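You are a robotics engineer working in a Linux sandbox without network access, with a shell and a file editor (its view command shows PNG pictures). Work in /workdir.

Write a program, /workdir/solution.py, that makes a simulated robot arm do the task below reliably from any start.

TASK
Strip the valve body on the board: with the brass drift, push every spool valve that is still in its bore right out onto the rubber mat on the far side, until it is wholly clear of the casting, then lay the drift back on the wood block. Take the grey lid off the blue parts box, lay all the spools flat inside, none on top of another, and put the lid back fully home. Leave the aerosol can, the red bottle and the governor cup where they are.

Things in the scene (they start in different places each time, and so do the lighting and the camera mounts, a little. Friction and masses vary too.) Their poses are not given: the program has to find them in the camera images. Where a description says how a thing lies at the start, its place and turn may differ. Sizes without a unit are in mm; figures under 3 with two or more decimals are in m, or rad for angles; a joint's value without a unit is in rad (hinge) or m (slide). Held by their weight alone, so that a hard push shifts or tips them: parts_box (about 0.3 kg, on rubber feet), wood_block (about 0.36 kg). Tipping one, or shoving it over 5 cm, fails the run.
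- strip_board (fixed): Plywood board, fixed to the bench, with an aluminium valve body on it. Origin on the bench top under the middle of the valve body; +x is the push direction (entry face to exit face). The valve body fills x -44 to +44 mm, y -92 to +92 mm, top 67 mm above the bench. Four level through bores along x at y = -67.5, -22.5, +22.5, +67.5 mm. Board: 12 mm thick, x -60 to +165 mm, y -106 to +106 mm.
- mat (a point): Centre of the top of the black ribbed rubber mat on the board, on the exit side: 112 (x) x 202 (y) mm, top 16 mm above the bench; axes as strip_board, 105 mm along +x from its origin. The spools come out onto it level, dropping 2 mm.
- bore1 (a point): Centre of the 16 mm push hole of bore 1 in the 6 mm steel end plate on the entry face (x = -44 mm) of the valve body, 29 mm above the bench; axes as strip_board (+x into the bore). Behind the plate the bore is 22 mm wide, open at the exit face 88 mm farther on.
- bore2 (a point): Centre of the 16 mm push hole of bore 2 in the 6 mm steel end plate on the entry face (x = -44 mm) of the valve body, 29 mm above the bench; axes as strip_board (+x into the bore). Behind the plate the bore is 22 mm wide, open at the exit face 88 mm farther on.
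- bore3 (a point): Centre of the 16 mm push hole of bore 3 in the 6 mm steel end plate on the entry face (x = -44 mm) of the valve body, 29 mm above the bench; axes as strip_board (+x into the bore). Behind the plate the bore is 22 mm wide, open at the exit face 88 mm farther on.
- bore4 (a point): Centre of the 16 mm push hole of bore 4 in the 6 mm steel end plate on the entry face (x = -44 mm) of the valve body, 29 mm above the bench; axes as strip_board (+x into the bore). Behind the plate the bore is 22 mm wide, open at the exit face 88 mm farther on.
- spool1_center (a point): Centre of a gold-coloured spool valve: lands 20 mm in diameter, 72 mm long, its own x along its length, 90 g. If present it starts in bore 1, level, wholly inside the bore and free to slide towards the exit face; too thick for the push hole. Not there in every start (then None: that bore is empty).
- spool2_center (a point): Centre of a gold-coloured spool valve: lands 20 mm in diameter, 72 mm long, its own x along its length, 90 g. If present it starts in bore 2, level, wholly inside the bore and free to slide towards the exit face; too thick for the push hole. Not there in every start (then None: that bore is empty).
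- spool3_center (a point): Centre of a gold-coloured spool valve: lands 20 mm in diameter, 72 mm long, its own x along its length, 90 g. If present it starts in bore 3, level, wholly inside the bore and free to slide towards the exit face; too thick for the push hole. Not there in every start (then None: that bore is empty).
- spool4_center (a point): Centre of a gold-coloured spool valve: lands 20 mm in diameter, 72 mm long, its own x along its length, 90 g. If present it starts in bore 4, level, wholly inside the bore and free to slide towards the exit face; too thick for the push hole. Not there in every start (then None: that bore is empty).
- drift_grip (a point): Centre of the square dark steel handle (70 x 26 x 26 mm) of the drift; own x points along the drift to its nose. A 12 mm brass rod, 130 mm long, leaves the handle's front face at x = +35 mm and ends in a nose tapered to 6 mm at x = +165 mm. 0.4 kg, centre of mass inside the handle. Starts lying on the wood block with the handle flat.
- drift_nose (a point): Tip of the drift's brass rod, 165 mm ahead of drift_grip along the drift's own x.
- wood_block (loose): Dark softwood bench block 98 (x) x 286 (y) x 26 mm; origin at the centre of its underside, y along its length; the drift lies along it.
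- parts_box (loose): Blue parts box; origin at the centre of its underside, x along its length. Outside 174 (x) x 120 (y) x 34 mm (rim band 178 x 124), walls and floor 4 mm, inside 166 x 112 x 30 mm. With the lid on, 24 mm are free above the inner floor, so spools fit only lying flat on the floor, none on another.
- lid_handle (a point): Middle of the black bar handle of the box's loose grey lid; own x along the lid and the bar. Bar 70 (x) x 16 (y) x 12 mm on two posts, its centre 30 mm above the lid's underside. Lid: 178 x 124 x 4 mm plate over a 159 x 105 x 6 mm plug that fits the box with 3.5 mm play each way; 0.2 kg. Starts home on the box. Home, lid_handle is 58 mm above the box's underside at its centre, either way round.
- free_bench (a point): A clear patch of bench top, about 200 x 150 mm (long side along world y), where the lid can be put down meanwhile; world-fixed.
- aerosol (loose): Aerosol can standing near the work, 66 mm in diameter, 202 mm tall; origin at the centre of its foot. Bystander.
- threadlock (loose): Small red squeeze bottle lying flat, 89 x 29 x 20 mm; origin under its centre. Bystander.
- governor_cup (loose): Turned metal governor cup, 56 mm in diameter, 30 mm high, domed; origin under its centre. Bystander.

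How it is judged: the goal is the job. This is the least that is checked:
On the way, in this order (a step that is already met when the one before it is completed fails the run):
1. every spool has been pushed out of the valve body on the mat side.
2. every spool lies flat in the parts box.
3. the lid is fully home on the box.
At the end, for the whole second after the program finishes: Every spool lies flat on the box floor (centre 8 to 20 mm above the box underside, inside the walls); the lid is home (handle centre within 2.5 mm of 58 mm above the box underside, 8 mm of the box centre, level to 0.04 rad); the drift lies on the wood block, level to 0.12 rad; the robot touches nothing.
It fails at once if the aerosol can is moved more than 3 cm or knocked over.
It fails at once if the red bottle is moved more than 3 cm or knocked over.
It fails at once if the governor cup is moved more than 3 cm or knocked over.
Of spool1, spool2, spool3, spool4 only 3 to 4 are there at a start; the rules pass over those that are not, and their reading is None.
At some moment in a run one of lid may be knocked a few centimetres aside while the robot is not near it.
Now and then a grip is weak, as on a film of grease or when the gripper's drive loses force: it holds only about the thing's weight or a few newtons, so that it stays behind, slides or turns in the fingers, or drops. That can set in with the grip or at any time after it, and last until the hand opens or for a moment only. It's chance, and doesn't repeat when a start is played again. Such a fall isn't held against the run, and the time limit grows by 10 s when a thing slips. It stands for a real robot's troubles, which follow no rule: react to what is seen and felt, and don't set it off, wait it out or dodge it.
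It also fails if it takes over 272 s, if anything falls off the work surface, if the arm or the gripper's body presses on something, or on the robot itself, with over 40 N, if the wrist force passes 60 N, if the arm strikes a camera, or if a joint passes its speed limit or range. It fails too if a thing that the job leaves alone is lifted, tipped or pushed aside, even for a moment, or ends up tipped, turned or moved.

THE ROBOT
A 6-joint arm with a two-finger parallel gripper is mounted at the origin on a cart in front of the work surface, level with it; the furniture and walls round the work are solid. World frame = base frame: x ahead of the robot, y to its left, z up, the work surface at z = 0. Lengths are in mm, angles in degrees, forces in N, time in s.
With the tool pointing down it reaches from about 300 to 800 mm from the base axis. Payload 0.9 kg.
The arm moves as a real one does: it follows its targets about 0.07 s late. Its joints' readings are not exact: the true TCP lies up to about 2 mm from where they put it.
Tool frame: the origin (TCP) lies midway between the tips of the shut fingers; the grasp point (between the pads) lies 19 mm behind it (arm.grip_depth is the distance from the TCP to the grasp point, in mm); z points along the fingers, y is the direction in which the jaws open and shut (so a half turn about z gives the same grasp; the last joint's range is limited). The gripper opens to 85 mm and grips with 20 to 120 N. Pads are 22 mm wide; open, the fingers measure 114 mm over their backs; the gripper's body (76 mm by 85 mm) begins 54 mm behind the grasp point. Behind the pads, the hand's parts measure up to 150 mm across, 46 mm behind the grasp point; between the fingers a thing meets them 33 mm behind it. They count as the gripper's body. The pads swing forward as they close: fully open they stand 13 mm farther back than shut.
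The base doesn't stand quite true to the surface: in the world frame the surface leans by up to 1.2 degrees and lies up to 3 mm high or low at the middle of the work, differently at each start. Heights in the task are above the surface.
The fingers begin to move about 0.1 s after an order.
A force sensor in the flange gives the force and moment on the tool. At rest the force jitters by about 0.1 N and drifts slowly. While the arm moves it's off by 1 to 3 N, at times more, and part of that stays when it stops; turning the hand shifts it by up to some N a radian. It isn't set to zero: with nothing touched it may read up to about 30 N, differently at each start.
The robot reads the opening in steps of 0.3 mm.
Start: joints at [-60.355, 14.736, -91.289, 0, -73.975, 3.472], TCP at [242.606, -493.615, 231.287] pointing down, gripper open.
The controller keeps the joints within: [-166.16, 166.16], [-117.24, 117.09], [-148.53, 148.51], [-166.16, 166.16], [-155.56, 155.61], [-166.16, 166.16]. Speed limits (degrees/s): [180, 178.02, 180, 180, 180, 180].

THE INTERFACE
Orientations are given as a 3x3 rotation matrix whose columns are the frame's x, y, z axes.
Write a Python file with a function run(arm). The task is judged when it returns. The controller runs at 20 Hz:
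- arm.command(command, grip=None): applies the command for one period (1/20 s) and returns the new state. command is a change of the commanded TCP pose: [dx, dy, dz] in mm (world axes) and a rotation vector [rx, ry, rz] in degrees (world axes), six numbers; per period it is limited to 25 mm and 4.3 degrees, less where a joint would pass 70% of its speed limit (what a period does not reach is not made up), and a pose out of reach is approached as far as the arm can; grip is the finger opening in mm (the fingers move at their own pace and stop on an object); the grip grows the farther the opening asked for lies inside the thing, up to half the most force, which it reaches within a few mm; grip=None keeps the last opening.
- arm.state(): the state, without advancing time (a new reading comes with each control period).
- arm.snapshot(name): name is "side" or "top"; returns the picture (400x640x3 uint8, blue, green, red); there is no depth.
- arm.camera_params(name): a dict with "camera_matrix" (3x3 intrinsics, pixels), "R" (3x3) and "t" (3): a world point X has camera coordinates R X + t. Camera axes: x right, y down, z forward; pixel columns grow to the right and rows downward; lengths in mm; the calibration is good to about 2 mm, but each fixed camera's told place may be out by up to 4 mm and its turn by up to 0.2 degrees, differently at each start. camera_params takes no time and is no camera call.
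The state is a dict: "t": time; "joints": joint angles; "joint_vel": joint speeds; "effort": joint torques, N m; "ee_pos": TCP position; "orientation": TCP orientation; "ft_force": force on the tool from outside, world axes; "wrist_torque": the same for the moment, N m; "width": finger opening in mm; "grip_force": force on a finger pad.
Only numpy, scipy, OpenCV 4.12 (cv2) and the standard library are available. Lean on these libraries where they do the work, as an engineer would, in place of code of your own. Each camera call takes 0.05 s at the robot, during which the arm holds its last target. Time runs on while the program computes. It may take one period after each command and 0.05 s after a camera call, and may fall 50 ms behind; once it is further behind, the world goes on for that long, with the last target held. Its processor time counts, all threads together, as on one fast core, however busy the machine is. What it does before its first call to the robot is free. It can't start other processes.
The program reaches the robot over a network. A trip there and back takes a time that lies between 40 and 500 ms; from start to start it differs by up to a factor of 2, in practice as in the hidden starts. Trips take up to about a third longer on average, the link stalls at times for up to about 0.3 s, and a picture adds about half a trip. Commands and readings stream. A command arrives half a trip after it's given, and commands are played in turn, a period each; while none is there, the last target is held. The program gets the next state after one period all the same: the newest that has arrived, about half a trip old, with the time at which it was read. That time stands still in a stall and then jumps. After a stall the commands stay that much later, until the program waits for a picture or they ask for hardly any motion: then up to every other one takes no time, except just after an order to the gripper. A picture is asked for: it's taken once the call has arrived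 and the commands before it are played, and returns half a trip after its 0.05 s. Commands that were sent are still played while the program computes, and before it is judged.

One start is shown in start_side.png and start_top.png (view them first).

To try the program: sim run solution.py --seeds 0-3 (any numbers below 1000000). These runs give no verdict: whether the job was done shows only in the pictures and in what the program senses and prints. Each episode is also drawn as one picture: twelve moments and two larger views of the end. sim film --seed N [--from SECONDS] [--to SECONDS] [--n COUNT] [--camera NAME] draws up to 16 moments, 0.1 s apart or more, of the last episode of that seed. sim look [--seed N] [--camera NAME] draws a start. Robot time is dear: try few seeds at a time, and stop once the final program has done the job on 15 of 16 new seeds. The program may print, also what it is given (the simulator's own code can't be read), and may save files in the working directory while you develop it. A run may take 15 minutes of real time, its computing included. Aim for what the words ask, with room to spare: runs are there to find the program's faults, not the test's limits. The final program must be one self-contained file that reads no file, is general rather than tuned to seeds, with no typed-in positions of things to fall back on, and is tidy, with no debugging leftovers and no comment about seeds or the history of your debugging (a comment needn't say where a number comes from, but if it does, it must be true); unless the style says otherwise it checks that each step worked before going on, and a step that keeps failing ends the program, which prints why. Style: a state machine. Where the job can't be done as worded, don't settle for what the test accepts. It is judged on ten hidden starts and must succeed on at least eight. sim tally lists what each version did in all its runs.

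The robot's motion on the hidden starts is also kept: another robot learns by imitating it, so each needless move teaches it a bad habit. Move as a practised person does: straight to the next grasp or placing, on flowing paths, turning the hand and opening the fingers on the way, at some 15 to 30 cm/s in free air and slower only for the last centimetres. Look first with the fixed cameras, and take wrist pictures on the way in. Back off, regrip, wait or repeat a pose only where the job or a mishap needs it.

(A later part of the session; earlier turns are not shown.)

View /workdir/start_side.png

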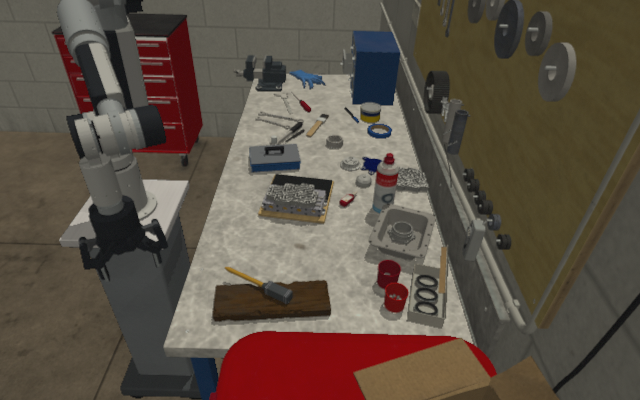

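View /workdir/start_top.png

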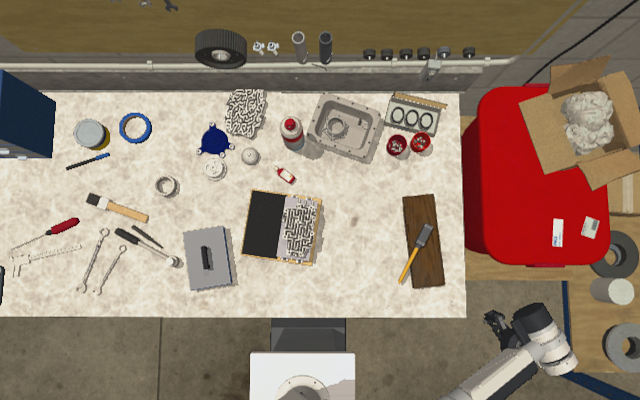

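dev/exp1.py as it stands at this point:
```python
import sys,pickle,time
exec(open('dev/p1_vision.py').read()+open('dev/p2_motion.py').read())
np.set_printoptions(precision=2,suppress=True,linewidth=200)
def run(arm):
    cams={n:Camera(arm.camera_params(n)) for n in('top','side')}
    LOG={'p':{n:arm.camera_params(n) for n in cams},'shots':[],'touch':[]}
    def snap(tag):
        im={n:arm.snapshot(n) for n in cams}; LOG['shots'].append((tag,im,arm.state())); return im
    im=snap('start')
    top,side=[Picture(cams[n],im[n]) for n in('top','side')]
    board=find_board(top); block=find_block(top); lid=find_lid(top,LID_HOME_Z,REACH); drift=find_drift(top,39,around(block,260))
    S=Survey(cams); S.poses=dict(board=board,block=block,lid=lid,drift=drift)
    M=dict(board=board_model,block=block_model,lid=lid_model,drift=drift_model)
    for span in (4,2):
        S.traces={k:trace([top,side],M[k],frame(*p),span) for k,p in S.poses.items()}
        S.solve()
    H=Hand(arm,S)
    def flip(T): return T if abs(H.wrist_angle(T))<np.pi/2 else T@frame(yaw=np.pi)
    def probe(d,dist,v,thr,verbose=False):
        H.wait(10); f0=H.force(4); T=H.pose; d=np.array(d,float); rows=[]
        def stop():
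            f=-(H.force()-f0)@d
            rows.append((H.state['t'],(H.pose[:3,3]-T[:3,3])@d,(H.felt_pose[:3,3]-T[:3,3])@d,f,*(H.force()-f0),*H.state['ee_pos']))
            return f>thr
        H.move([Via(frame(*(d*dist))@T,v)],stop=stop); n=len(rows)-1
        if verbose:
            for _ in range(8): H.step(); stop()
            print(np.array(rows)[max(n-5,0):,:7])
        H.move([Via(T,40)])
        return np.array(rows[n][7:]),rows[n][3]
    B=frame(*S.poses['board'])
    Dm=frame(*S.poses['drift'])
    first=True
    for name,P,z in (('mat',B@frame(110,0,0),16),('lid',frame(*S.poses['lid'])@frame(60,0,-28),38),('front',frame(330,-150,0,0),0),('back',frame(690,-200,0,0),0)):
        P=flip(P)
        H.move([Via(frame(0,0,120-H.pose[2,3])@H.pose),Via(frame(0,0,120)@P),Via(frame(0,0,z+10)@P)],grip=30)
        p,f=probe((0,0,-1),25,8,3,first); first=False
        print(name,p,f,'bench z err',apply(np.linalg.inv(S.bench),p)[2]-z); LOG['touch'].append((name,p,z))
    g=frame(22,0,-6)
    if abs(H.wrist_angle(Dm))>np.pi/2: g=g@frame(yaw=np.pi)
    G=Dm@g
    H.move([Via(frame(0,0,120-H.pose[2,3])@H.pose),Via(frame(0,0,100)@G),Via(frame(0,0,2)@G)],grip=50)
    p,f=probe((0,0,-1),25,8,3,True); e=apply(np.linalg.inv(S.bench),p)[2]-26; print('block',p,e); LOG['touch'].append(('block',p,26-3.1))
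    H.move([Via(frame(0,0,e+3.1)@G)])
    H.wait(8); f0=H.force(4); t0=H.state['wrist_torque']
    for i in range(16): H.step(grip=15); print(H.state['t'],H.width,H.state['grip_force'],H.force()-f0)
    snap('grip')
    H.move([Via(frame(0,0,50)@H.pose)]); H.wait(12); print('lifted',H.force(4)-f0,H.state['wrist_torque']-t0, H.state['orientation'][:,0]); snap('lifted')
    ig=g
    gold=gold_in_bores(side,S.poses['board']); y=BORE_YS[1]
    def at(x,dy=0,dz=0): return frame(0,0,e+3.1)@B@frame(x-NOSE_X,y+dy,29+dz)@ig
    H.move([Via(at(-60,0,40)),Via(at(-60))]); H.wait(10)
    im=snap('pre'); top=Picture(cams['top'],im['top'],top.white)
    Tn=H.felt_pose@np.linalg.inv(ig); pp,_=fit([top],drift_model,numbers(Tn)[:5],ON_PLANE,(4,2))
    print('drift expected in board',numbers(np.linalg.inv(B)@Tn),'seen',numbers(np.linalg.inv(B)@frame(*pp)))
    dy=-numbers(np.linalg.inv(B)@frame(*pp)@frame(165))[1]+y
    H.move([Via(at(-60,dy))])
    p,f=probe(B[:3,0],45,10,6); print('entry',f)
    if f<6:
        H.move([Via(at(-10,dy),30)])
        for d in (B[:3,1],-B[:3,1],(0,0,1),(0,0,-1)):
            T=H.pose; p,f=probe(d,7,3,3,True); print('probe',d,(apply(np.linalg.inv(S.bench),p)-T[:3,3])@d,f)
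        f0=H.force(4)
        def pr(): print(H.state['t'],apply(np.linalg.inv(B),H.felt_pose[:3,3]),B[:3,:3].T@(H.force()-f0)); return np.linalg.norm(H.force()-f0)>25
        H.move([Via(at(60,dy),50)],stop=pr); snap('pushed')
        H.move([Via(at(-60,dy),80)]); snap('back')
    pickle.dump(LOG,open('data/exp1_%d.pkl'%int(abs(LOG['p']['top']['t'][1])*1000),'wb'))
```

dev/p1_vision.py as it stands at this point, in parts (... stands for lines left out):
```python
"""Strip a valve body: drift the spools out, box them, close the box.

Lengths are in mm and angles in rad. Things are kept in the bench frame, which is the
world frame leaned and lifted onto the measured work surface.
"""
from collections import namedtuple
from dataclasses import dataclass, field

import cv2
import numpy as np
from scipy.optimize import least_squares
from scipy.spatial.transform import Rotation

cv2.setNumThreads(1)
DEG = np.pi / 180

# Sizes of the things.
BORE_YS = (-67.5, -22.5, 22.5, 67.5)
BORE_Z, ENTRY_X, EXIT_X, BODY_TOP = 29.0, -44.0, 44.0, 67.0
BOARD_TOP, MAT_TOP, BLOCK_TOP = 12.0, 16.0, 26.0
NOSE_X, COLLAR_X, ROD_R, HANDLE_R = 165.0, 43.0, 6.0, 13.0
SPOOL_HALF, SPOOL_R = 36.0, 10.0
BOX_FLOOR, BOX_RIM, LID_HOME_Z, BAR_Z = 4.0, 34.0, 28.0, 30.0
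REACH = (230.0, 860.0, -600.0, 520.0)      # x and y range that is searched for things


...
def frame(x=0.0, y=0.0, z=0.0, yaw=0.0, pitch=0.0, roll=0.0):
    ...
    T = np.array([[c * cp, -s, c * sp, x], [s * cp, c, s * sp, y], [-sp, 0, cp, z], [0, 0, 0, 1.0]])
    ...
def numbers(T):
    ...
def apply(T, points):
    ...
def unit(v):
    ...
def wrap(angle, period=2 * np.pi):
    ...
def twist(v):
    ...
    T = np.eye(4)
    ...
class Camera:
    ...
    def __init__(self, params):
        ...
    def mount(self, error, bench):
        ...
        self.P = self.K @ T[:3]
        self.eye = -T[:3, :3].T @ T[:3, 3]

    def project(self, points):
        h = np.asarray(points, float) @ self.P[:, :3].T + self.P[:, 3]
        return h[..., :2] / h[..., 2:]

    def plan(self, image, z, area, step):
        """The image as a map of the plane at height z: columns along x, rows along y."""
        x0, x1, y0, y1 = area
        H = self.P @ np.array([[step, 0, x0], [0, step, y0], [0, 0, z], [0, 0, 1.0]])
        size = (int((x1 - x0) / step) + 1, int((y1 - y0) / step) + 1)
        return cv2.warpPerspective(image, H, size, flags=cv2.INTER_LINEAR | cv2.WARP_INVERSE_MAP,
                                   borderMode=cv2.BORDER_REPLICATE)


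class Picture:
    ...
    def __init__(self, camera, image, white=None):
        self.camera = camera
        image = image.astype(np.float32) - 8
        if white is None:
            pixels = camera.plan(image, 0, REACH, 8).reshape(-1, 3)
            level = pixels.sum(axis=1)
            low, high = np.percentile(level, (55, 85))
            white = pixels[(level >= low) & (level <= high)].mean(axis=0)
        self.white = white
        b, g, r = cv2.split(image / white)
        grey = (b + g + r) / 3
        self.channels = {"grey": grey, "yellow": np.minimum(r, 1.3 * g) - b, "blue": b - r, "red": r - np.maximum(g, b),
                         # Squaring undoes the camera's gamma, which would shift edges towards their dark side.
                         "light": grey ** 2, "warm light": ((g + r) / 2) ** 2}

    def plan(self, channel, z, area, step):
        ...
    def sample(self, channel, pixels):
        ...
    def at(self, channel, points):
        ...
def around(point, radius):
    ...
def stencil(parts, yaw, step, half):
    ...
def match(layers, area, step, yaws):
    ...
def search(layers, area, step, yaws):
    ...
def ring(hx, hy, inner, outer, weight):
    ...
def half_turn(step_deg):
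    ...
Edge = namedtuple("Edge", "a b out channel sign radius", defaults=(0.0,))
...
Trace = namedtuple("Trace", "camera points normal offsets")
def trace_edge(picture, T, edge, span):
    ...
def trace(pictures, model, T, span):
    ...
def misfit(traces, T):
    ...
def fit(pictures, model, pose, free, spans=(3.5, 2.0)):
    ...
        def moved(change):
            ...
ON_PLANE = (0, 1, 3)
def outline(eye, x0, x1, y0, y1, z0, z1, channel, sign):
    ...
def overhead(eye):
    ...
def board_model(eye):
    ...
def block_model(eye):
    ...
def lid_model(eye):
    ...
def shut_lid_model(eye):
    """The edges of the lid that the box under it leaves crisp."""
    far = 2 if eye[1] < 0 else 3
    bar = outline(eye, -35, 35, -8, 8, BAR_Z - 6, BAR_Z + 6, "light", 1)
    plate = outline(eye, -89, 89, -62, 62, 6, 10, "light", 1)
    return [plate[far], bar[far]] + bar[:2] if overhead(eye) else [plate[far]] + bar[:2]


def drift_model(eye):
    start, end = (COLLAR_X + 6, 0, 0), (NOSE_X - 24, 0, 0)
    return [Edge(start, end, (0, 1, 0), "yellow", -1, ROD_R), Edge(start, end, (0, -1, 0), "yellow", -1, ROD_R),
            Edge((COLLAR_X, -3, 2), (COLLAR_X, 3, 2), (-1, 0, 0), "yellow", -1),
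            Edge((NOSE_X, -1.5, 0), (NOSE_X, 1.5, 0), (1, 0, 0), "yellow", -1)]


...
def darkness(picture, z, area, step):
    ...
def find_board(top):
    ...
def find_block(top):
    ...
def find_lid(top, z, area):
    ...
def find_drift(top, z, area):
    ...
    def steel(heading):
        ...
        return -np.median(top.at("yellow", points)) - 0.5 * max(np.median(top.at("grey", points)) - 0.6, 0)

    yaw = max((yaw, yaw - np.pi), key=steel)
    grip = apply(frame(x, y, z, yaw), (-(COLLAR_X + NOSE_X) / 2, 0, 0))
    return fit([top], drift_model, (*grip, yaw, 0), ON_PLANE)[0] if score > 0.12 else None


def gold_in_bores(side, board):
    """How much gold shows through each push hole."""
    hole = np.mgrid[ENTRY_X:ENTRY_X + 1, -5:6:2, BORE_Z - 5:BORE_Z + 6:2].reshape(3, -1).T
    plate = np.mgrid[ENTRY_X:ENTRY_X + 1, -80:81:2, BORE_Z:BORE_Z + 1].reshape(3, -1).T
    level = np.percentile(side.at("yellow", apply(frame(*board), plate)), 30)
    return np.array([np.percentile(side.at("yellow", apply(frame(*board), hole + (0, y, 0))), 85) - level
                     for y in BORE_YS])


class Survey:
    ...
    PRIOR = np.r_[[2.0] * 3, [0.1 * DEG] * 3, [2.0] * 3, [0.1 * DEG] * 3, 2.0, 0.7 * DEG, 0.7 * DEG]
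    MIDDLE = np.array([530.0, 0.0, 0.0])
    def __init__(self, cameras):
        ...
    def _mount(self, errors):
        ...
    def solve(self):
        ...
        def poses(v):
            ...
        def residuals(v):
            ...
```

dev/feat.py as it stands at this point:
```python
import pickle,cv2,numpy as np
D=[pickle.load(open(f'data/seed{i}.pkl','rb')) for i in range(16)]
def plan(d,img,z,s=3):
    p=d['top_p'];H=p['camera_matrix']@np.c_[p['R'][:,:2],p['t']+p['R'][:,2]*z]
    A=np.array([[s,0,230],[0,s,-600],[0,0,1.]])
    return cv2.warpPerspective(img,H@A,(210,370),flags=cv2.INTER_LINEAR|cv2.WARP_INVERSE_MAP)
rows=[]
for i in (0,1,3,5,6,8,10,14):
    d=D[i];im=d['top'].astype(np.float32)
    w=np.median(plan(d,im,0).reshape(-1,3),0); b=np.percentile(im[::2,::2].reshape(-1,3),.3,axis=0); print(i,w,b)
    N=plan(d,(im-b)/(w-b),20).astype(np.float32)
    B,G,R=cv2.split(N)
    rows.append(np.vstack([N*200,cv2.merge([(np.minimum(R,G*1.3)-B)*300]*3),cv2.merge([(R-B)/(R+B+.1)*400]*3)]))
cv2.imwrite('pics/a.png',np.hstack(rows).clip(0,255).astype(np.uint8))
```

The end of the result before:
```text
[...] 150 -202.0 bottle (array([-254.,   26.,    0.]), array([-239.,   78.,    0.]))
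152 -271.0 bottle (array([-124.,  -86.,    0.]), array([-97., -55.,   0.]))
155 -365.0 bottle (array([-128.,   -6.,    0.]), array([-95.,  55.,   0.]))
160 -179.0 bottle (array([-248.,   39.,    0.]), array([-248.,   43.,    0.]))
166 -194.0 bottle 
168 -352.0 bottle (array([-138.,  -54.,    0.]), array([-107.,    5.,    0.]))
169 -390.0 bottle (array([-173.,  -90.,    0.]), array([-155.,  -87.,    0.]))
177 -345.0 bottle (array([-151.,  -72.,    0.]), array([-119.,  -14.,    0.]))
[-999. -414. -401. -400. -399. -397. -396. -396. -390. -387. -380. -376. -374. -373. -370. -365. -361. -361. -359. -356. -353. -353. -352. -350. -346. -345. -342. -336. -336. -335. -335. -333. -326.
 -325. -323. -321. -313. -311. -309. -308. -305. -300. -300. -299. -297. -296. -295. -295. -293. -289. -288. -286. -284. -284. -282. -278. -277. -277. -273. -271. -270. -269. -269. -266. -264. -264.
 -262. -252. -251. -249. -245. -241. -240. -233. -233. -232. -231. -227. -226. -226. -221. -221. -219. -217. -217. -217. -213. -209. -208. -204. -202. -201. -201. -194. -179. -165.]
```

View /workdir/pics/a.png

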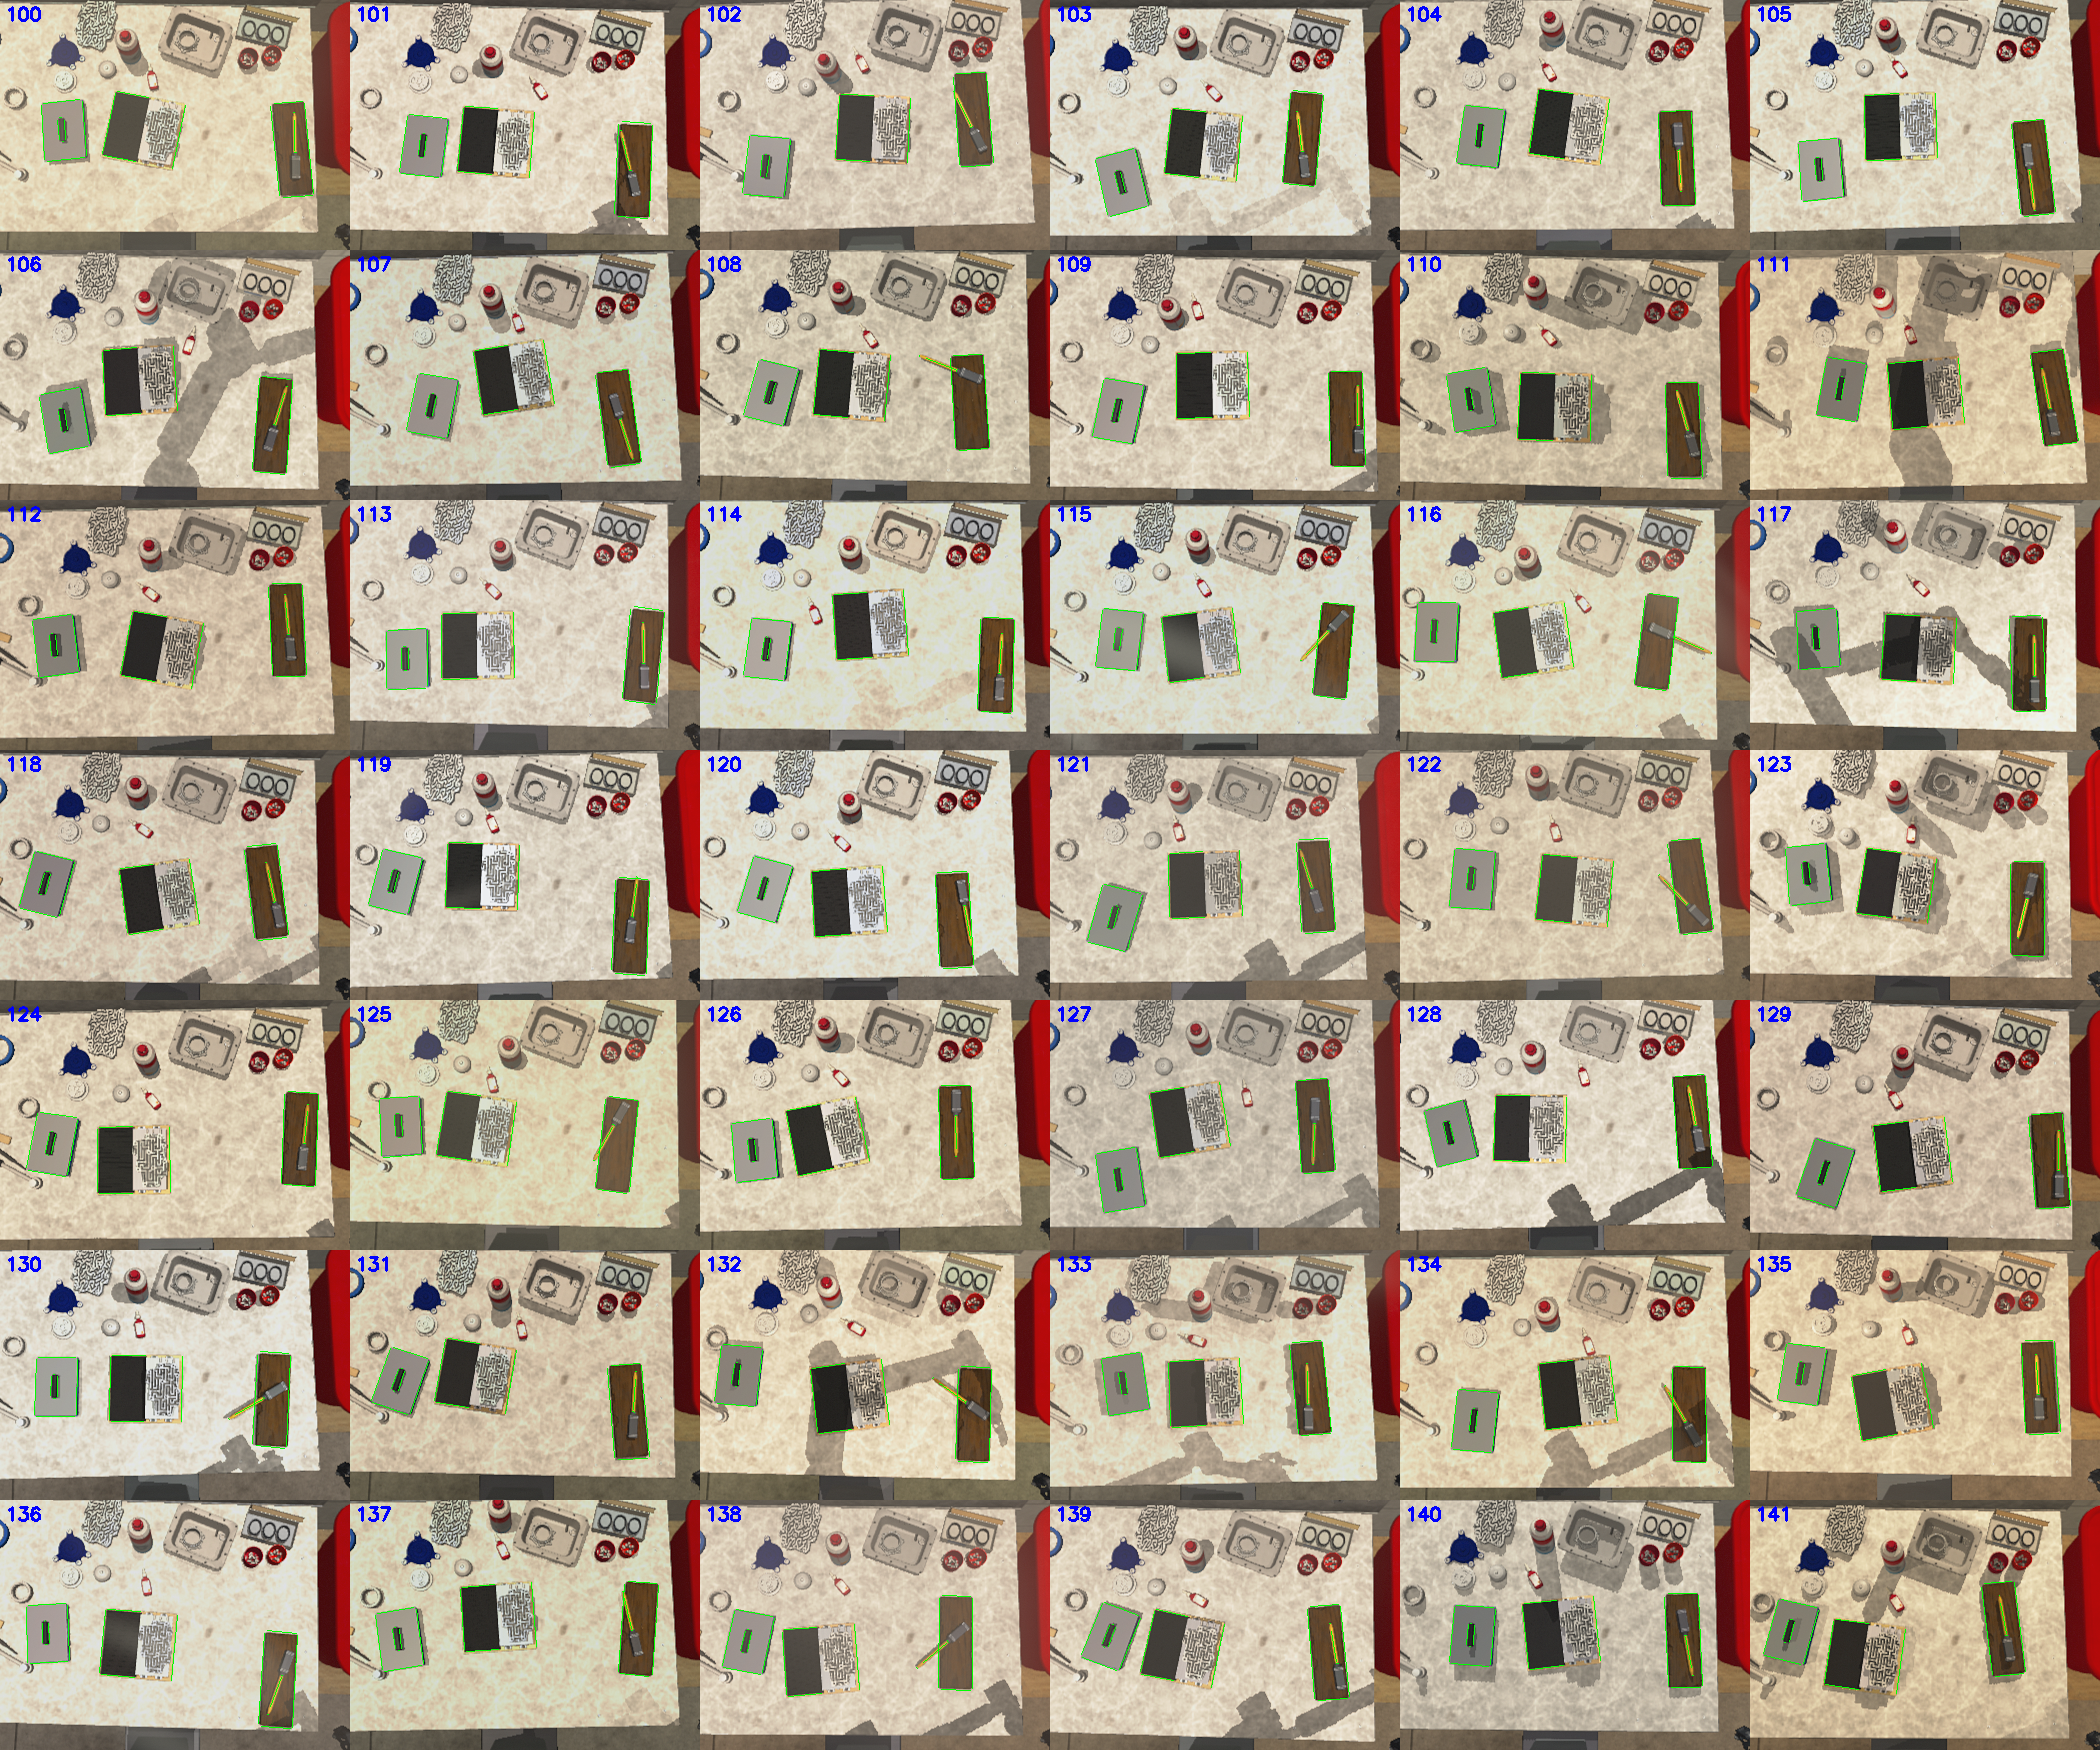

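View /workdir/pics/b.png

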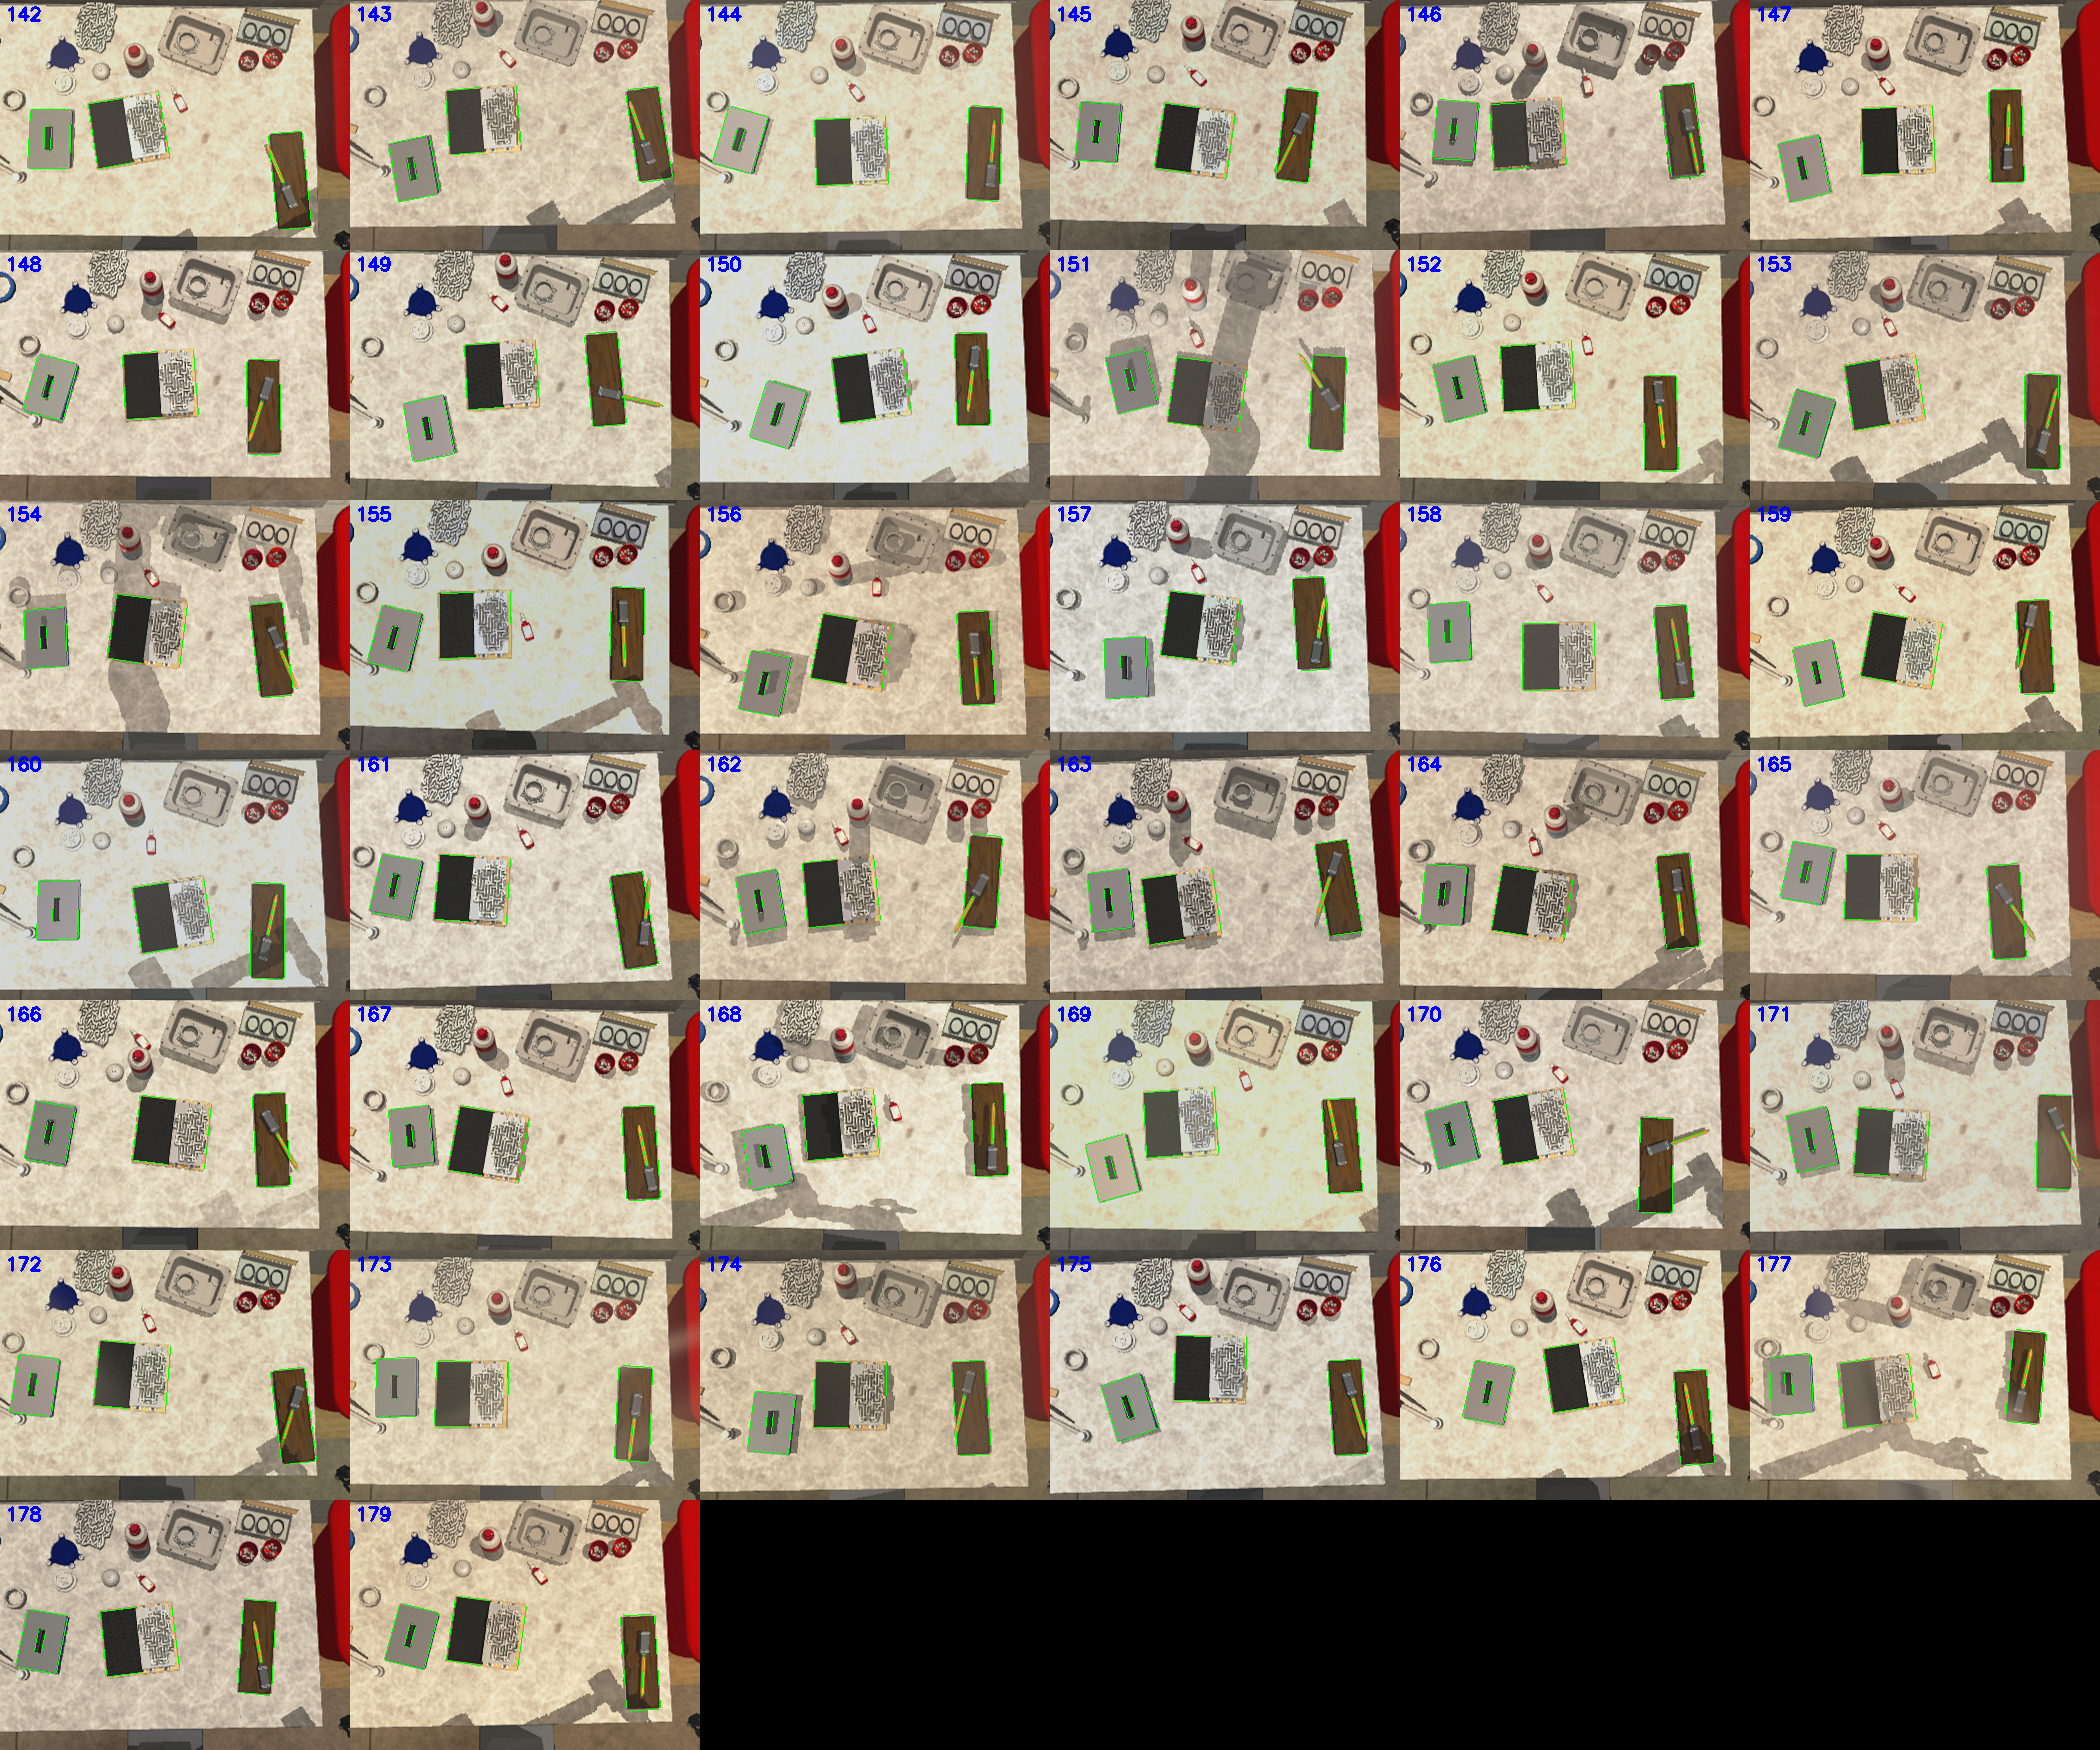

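```bash
cd /workdir; python3 - <<'E'
s=open('dev/p1_vision.py').read()
s=s.replace("from dataclasses import dataclass, field\n","")
s=s.replace('''def drift_model(eye):''','''def box_model(eye):
    rim = outline(eye, -89, 89, -62, 62, BOX_RIM - 6, BOX_RIM, "blue", -1)
    wall = outline(eye, -87, 87, -60, 60, 0, BOX_RIM, "blue", -1)
    camera = apply(np.eye(4), eye)

    def lean(edge):
        """How far out the edge looks from the camera."""
        a = np.array(edge.a)
        return (camera + (a - camera) * camera[2] / (camera[2] - a[2])) @ edge.out

    return [max(pair, key=lean) for pair in zip(rim, wall)]


def spool_model(eye):
    ends = [Edge((s * SPOOL_HALF, -5, 0), (s * SPOOL_HALF, 5, 0), (s, 0, 0), "yellow", -1) for s in (1, -1)]
    return ends + [Edge((x - 5, 0, 0), (x + 5, 0, 0), (0, s, 0), "yellow", -1, SPOOL_R)
                   for x in (-28, 0, 28) for s in (1, -1)]


def drift_model(eye):''').replace('''    camera = apply(np.eye(4), eye)
''','').replace("(camera + (a - camera) * camera[2] / (camera[2] - a[2]))","(eye + (a - eye) * eye[2] / (eye[2] - a[2]))")
s=s.replace('''    def plan(self, image, z''','''    def slide(self, point, z):
        """The point at height z on the same line of sight."""
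        point = np.asarray(point[:3], float)
        return self.eye + (point - self.eye) * (z - self.eye[2]) / (point[2] - self.eye[2])

    def plan(self, image, z''')
s=s.replace('''        grey = (b + g + r) / 3
        self.channels = {"grey": grey, "yellow": np.minimum(r, 1.3 * g) - b, "blue": b - r, "red": r - np.maximum(g, b),
''','''        grey, yellow = (b + g + r) / 3, np.minimum(r, 1.3 * g) - b
        self.channels = {"grey": grey, "yellow": yellow, "blue": b - r, "red": r - np.maximum(g, b),
                         "gold": np.clip((yellow - 0.12 - 0.25 * grey) / 0.1, 0, 1),
''')
s=s.replace('''def gold_in_bores''','''def find_spools(top, area, height_at):
    """Poses of the spools lying in area, plainest first; height_at gives a spool's axis height at a place."""
    step, z = 2, 20
    gold = top.plan("gold", z, area, step)
    lands = [(x - 7, x + 7, -8, 8, 0.25) for x in (-28, 0, 28)] + [(-34, 34, -4, 4, 0.25)]
    shape = lands + ring(SPOOL_HALF, SPOOL_R, 2, 5, -0.4)
    solid = cv2.morphologyEx((gold > 0.5).astype(np.uint8), cv2.MORPH_OPEN, np.ones((4, 4), np.uint8))
    found = []
    for col, row, width, height, cells in cv2.connectedComponentsWithStats(solid)[2][1:]:
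        col, row = max(col - 8, 0), max(row - 8, 0)
        patch = gold[row:row + height + 16, col:col + width + 16].copy()
        corner = (area[0] + col * step, None, area[2] + row * step, None)
        for _ in range(min(int(cells * step ** 2 / 900), 4)):
            x, y, yaw, score = search([(patch, shape)], corner, step, half_turn(5))
            if score < 0.5:
                break
            paint(patch, corner, step, frame(x, y, 0, yaw), (-SPOOL_HALF, SPOOL_HALF, -SPOOL_R, SPOOL_R), 0.2)
            centre = top.camera.slide((x, y, z), height_at(x, y))
            found.append((score, fit([top], spool_model, (*centre, yaw, 0), ON_PLANE, (1.5,))[0]))
    return [pose for _, pose in sorted(found, key=lambda f: -f[0])]


def find_bottle(top):
    """Points of the red bottle, and of anything else that is as red."""
    rows, cols = np.nonzero(cv2.blur(top.plan("red", BOTTLE_TOP / 2, REACH, 3), (2, 2)) > 0.22)
    return np.c_[REACH[0] + 3 * cols, REACH[2] + 3 * rows, np.full(len(rows), BOTTLE_TOP)]


def find_parking(top, taken, box):
    """Pose for the lid on bare bench, near the box but not hidden under the arm that reaches for the box."""
    step, area = 4, (REACH[0] - 30, *REACH[1:])
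    grey = top.plan("grey", 0, area, step)
    colour = np.max([np.abs(top.plan(c, 0, area, step)) for c in ("yellow", "blue", "red")], axis=0)
    bright = cv2.morphologyEx(((grey > 0.75) & (colour < 0.2)).astype(np.uint8), cv2.MORPH_OPEN, np.ones((7, 7), np.uint8))
    _, labels, stats, _ = cv2.connectedComponentsWithStats(bright)
    large = np.isin(labels, 1 + np.flatnonzero(stats[1:, cv2.CC_STAT_AREA] > 1500))
    free = np.zeros(grey.shape, np.uint8)
    cv2.fillConvexPoly(free, cv2.convexHull(cv2.findNonZero(large.astype(np.uint8))), 1)
    # Shadows are broad and colourless; things show colour, black or fine dark lines.
    lines = cv2.morphologyEx(grey, cv2.MORPH_BLACKHAT, cv2.getStructuringElement(cv2.MORPH_ELLIPSE, (7, 7)))
    free[(lines > 0.22) | (colour > 0.22) | (grey < 0.25)] = 0
    free[[0, -1]] = free[:, [0, -1]] = 0
    for T, rectangle in taken:
        paint(free, area, step, T, rectangle, 0)
    room = cv2.distanceTransform(free, cv2.DIST_L2, 5) * step
    ys, xs = np.mgrid[:grey.shape[0], :grey.shape[1]] * step + np.array([area[2], area[0]])[:, None, None]
    hidden = np.clip(20 * DEG - np.abs(np.arctan2(ys, xs) - np.arctan2(box[1], box[0])), 0, None)
    cost = np.hypot(xs - box[0], ys - box[1]) + 800 * hidden + 1e4 * (np.abs(np.hypot(xs, ys) - 520) > 200)
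    best = []
    for yaw in half_turn(15):
        footprint = (stencil([(-89, 89, -62, 62, 1)], yaw, step, 28) > 0).astype(np.uint8)
        gap = cv2.erode(room, footprint)
        score = np.where(gap > 4, 14 * np.minimum(gap, 26) - cost - 40 * abs(wrap(yaw - box[3], np.pi)), -1e4)
        best.append((score.max(), xs.flat[score.argmax()], ys.flat[score.argmax()], yaw))
    score, x, y, yaw = max(best)
    return np.array([x, y, 0, yaw, 0]) if score > -5e3 else None


def gold_in_bores''')
s=s.replace('''def ring(''','''def paint(plan, area, step, T, rectangle, value):
    """Fill a rectangle (x0, x1, y0, y1) of the frame T on a map."""
    x0, x1, y0, y1 = rectangle
    corners = apply(T, [(x0, y0, 0), (x1, y0, 0), (x1, y1, 0), (x0, y1, 0)])[:, :2] - (area[0], area[2])
    cv2.fillConvexPoly(plan, np.round(corners / step * 16).astype(np.int32), value, shift=4)


def ring(''')
s=s.replace("BOARD_TOP, MAT_TOP, BLOCK_TOP = 12.0, 16.0, 26.0","BOARD_TOP, MAT_TOP, BLOCK_TOP, BOTTLE_TOP = 12.0, 16.0, 26.0, 20.0")
open('dev/p1_vision.py','w').write(s)
E
cat > dev/t_park.py <<'E'
exec(open('dev/t_look.py').read().split('tiles=[]')[0])
tiles=[]
for i,p,im in items:
    c=Camera(p); top=Picture(c,im)
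    board=find_board(top); block=find_block(top); lid=find_lid(top,LID_HOME_Z,REACH)
    t0=time.time()
    P=find_parking(top,[(frame(*board),(-60,165,-106,106)),(frame(*block),(-49,49,-143,143)),(frame(*lid),(-89,89,-62,62))],lid)
    dt=time.time()-t0
    t=im[90:340,140:490].copy()
    if P is None: print(i,'none')
    else: cv2.polylines(t,[(c.project(apply(frame(*P),[(89,62,0),(-89,62,0),(-89,-62,0),(89,-62,0)]))-(140,90)).round().astype(np.int32)],True,(0,160,0),2)
    cv2.putText(t,str(i),(5,20),0,.6,(255,0,0),2); tiles.append(cv2.resize(t,None,fx=.7,fy=.7,interpolation=cv2.INTER_AREA))
print(dt)
cv2.imwrite('pics/a.png',np.vstack([np.hstack(tiles[i*8:i*8+8]) for i in range(12)]))
E
python3 dev/t_park.py
```

View /workdir/pics/a.png

```text
0.05072927474975586
```

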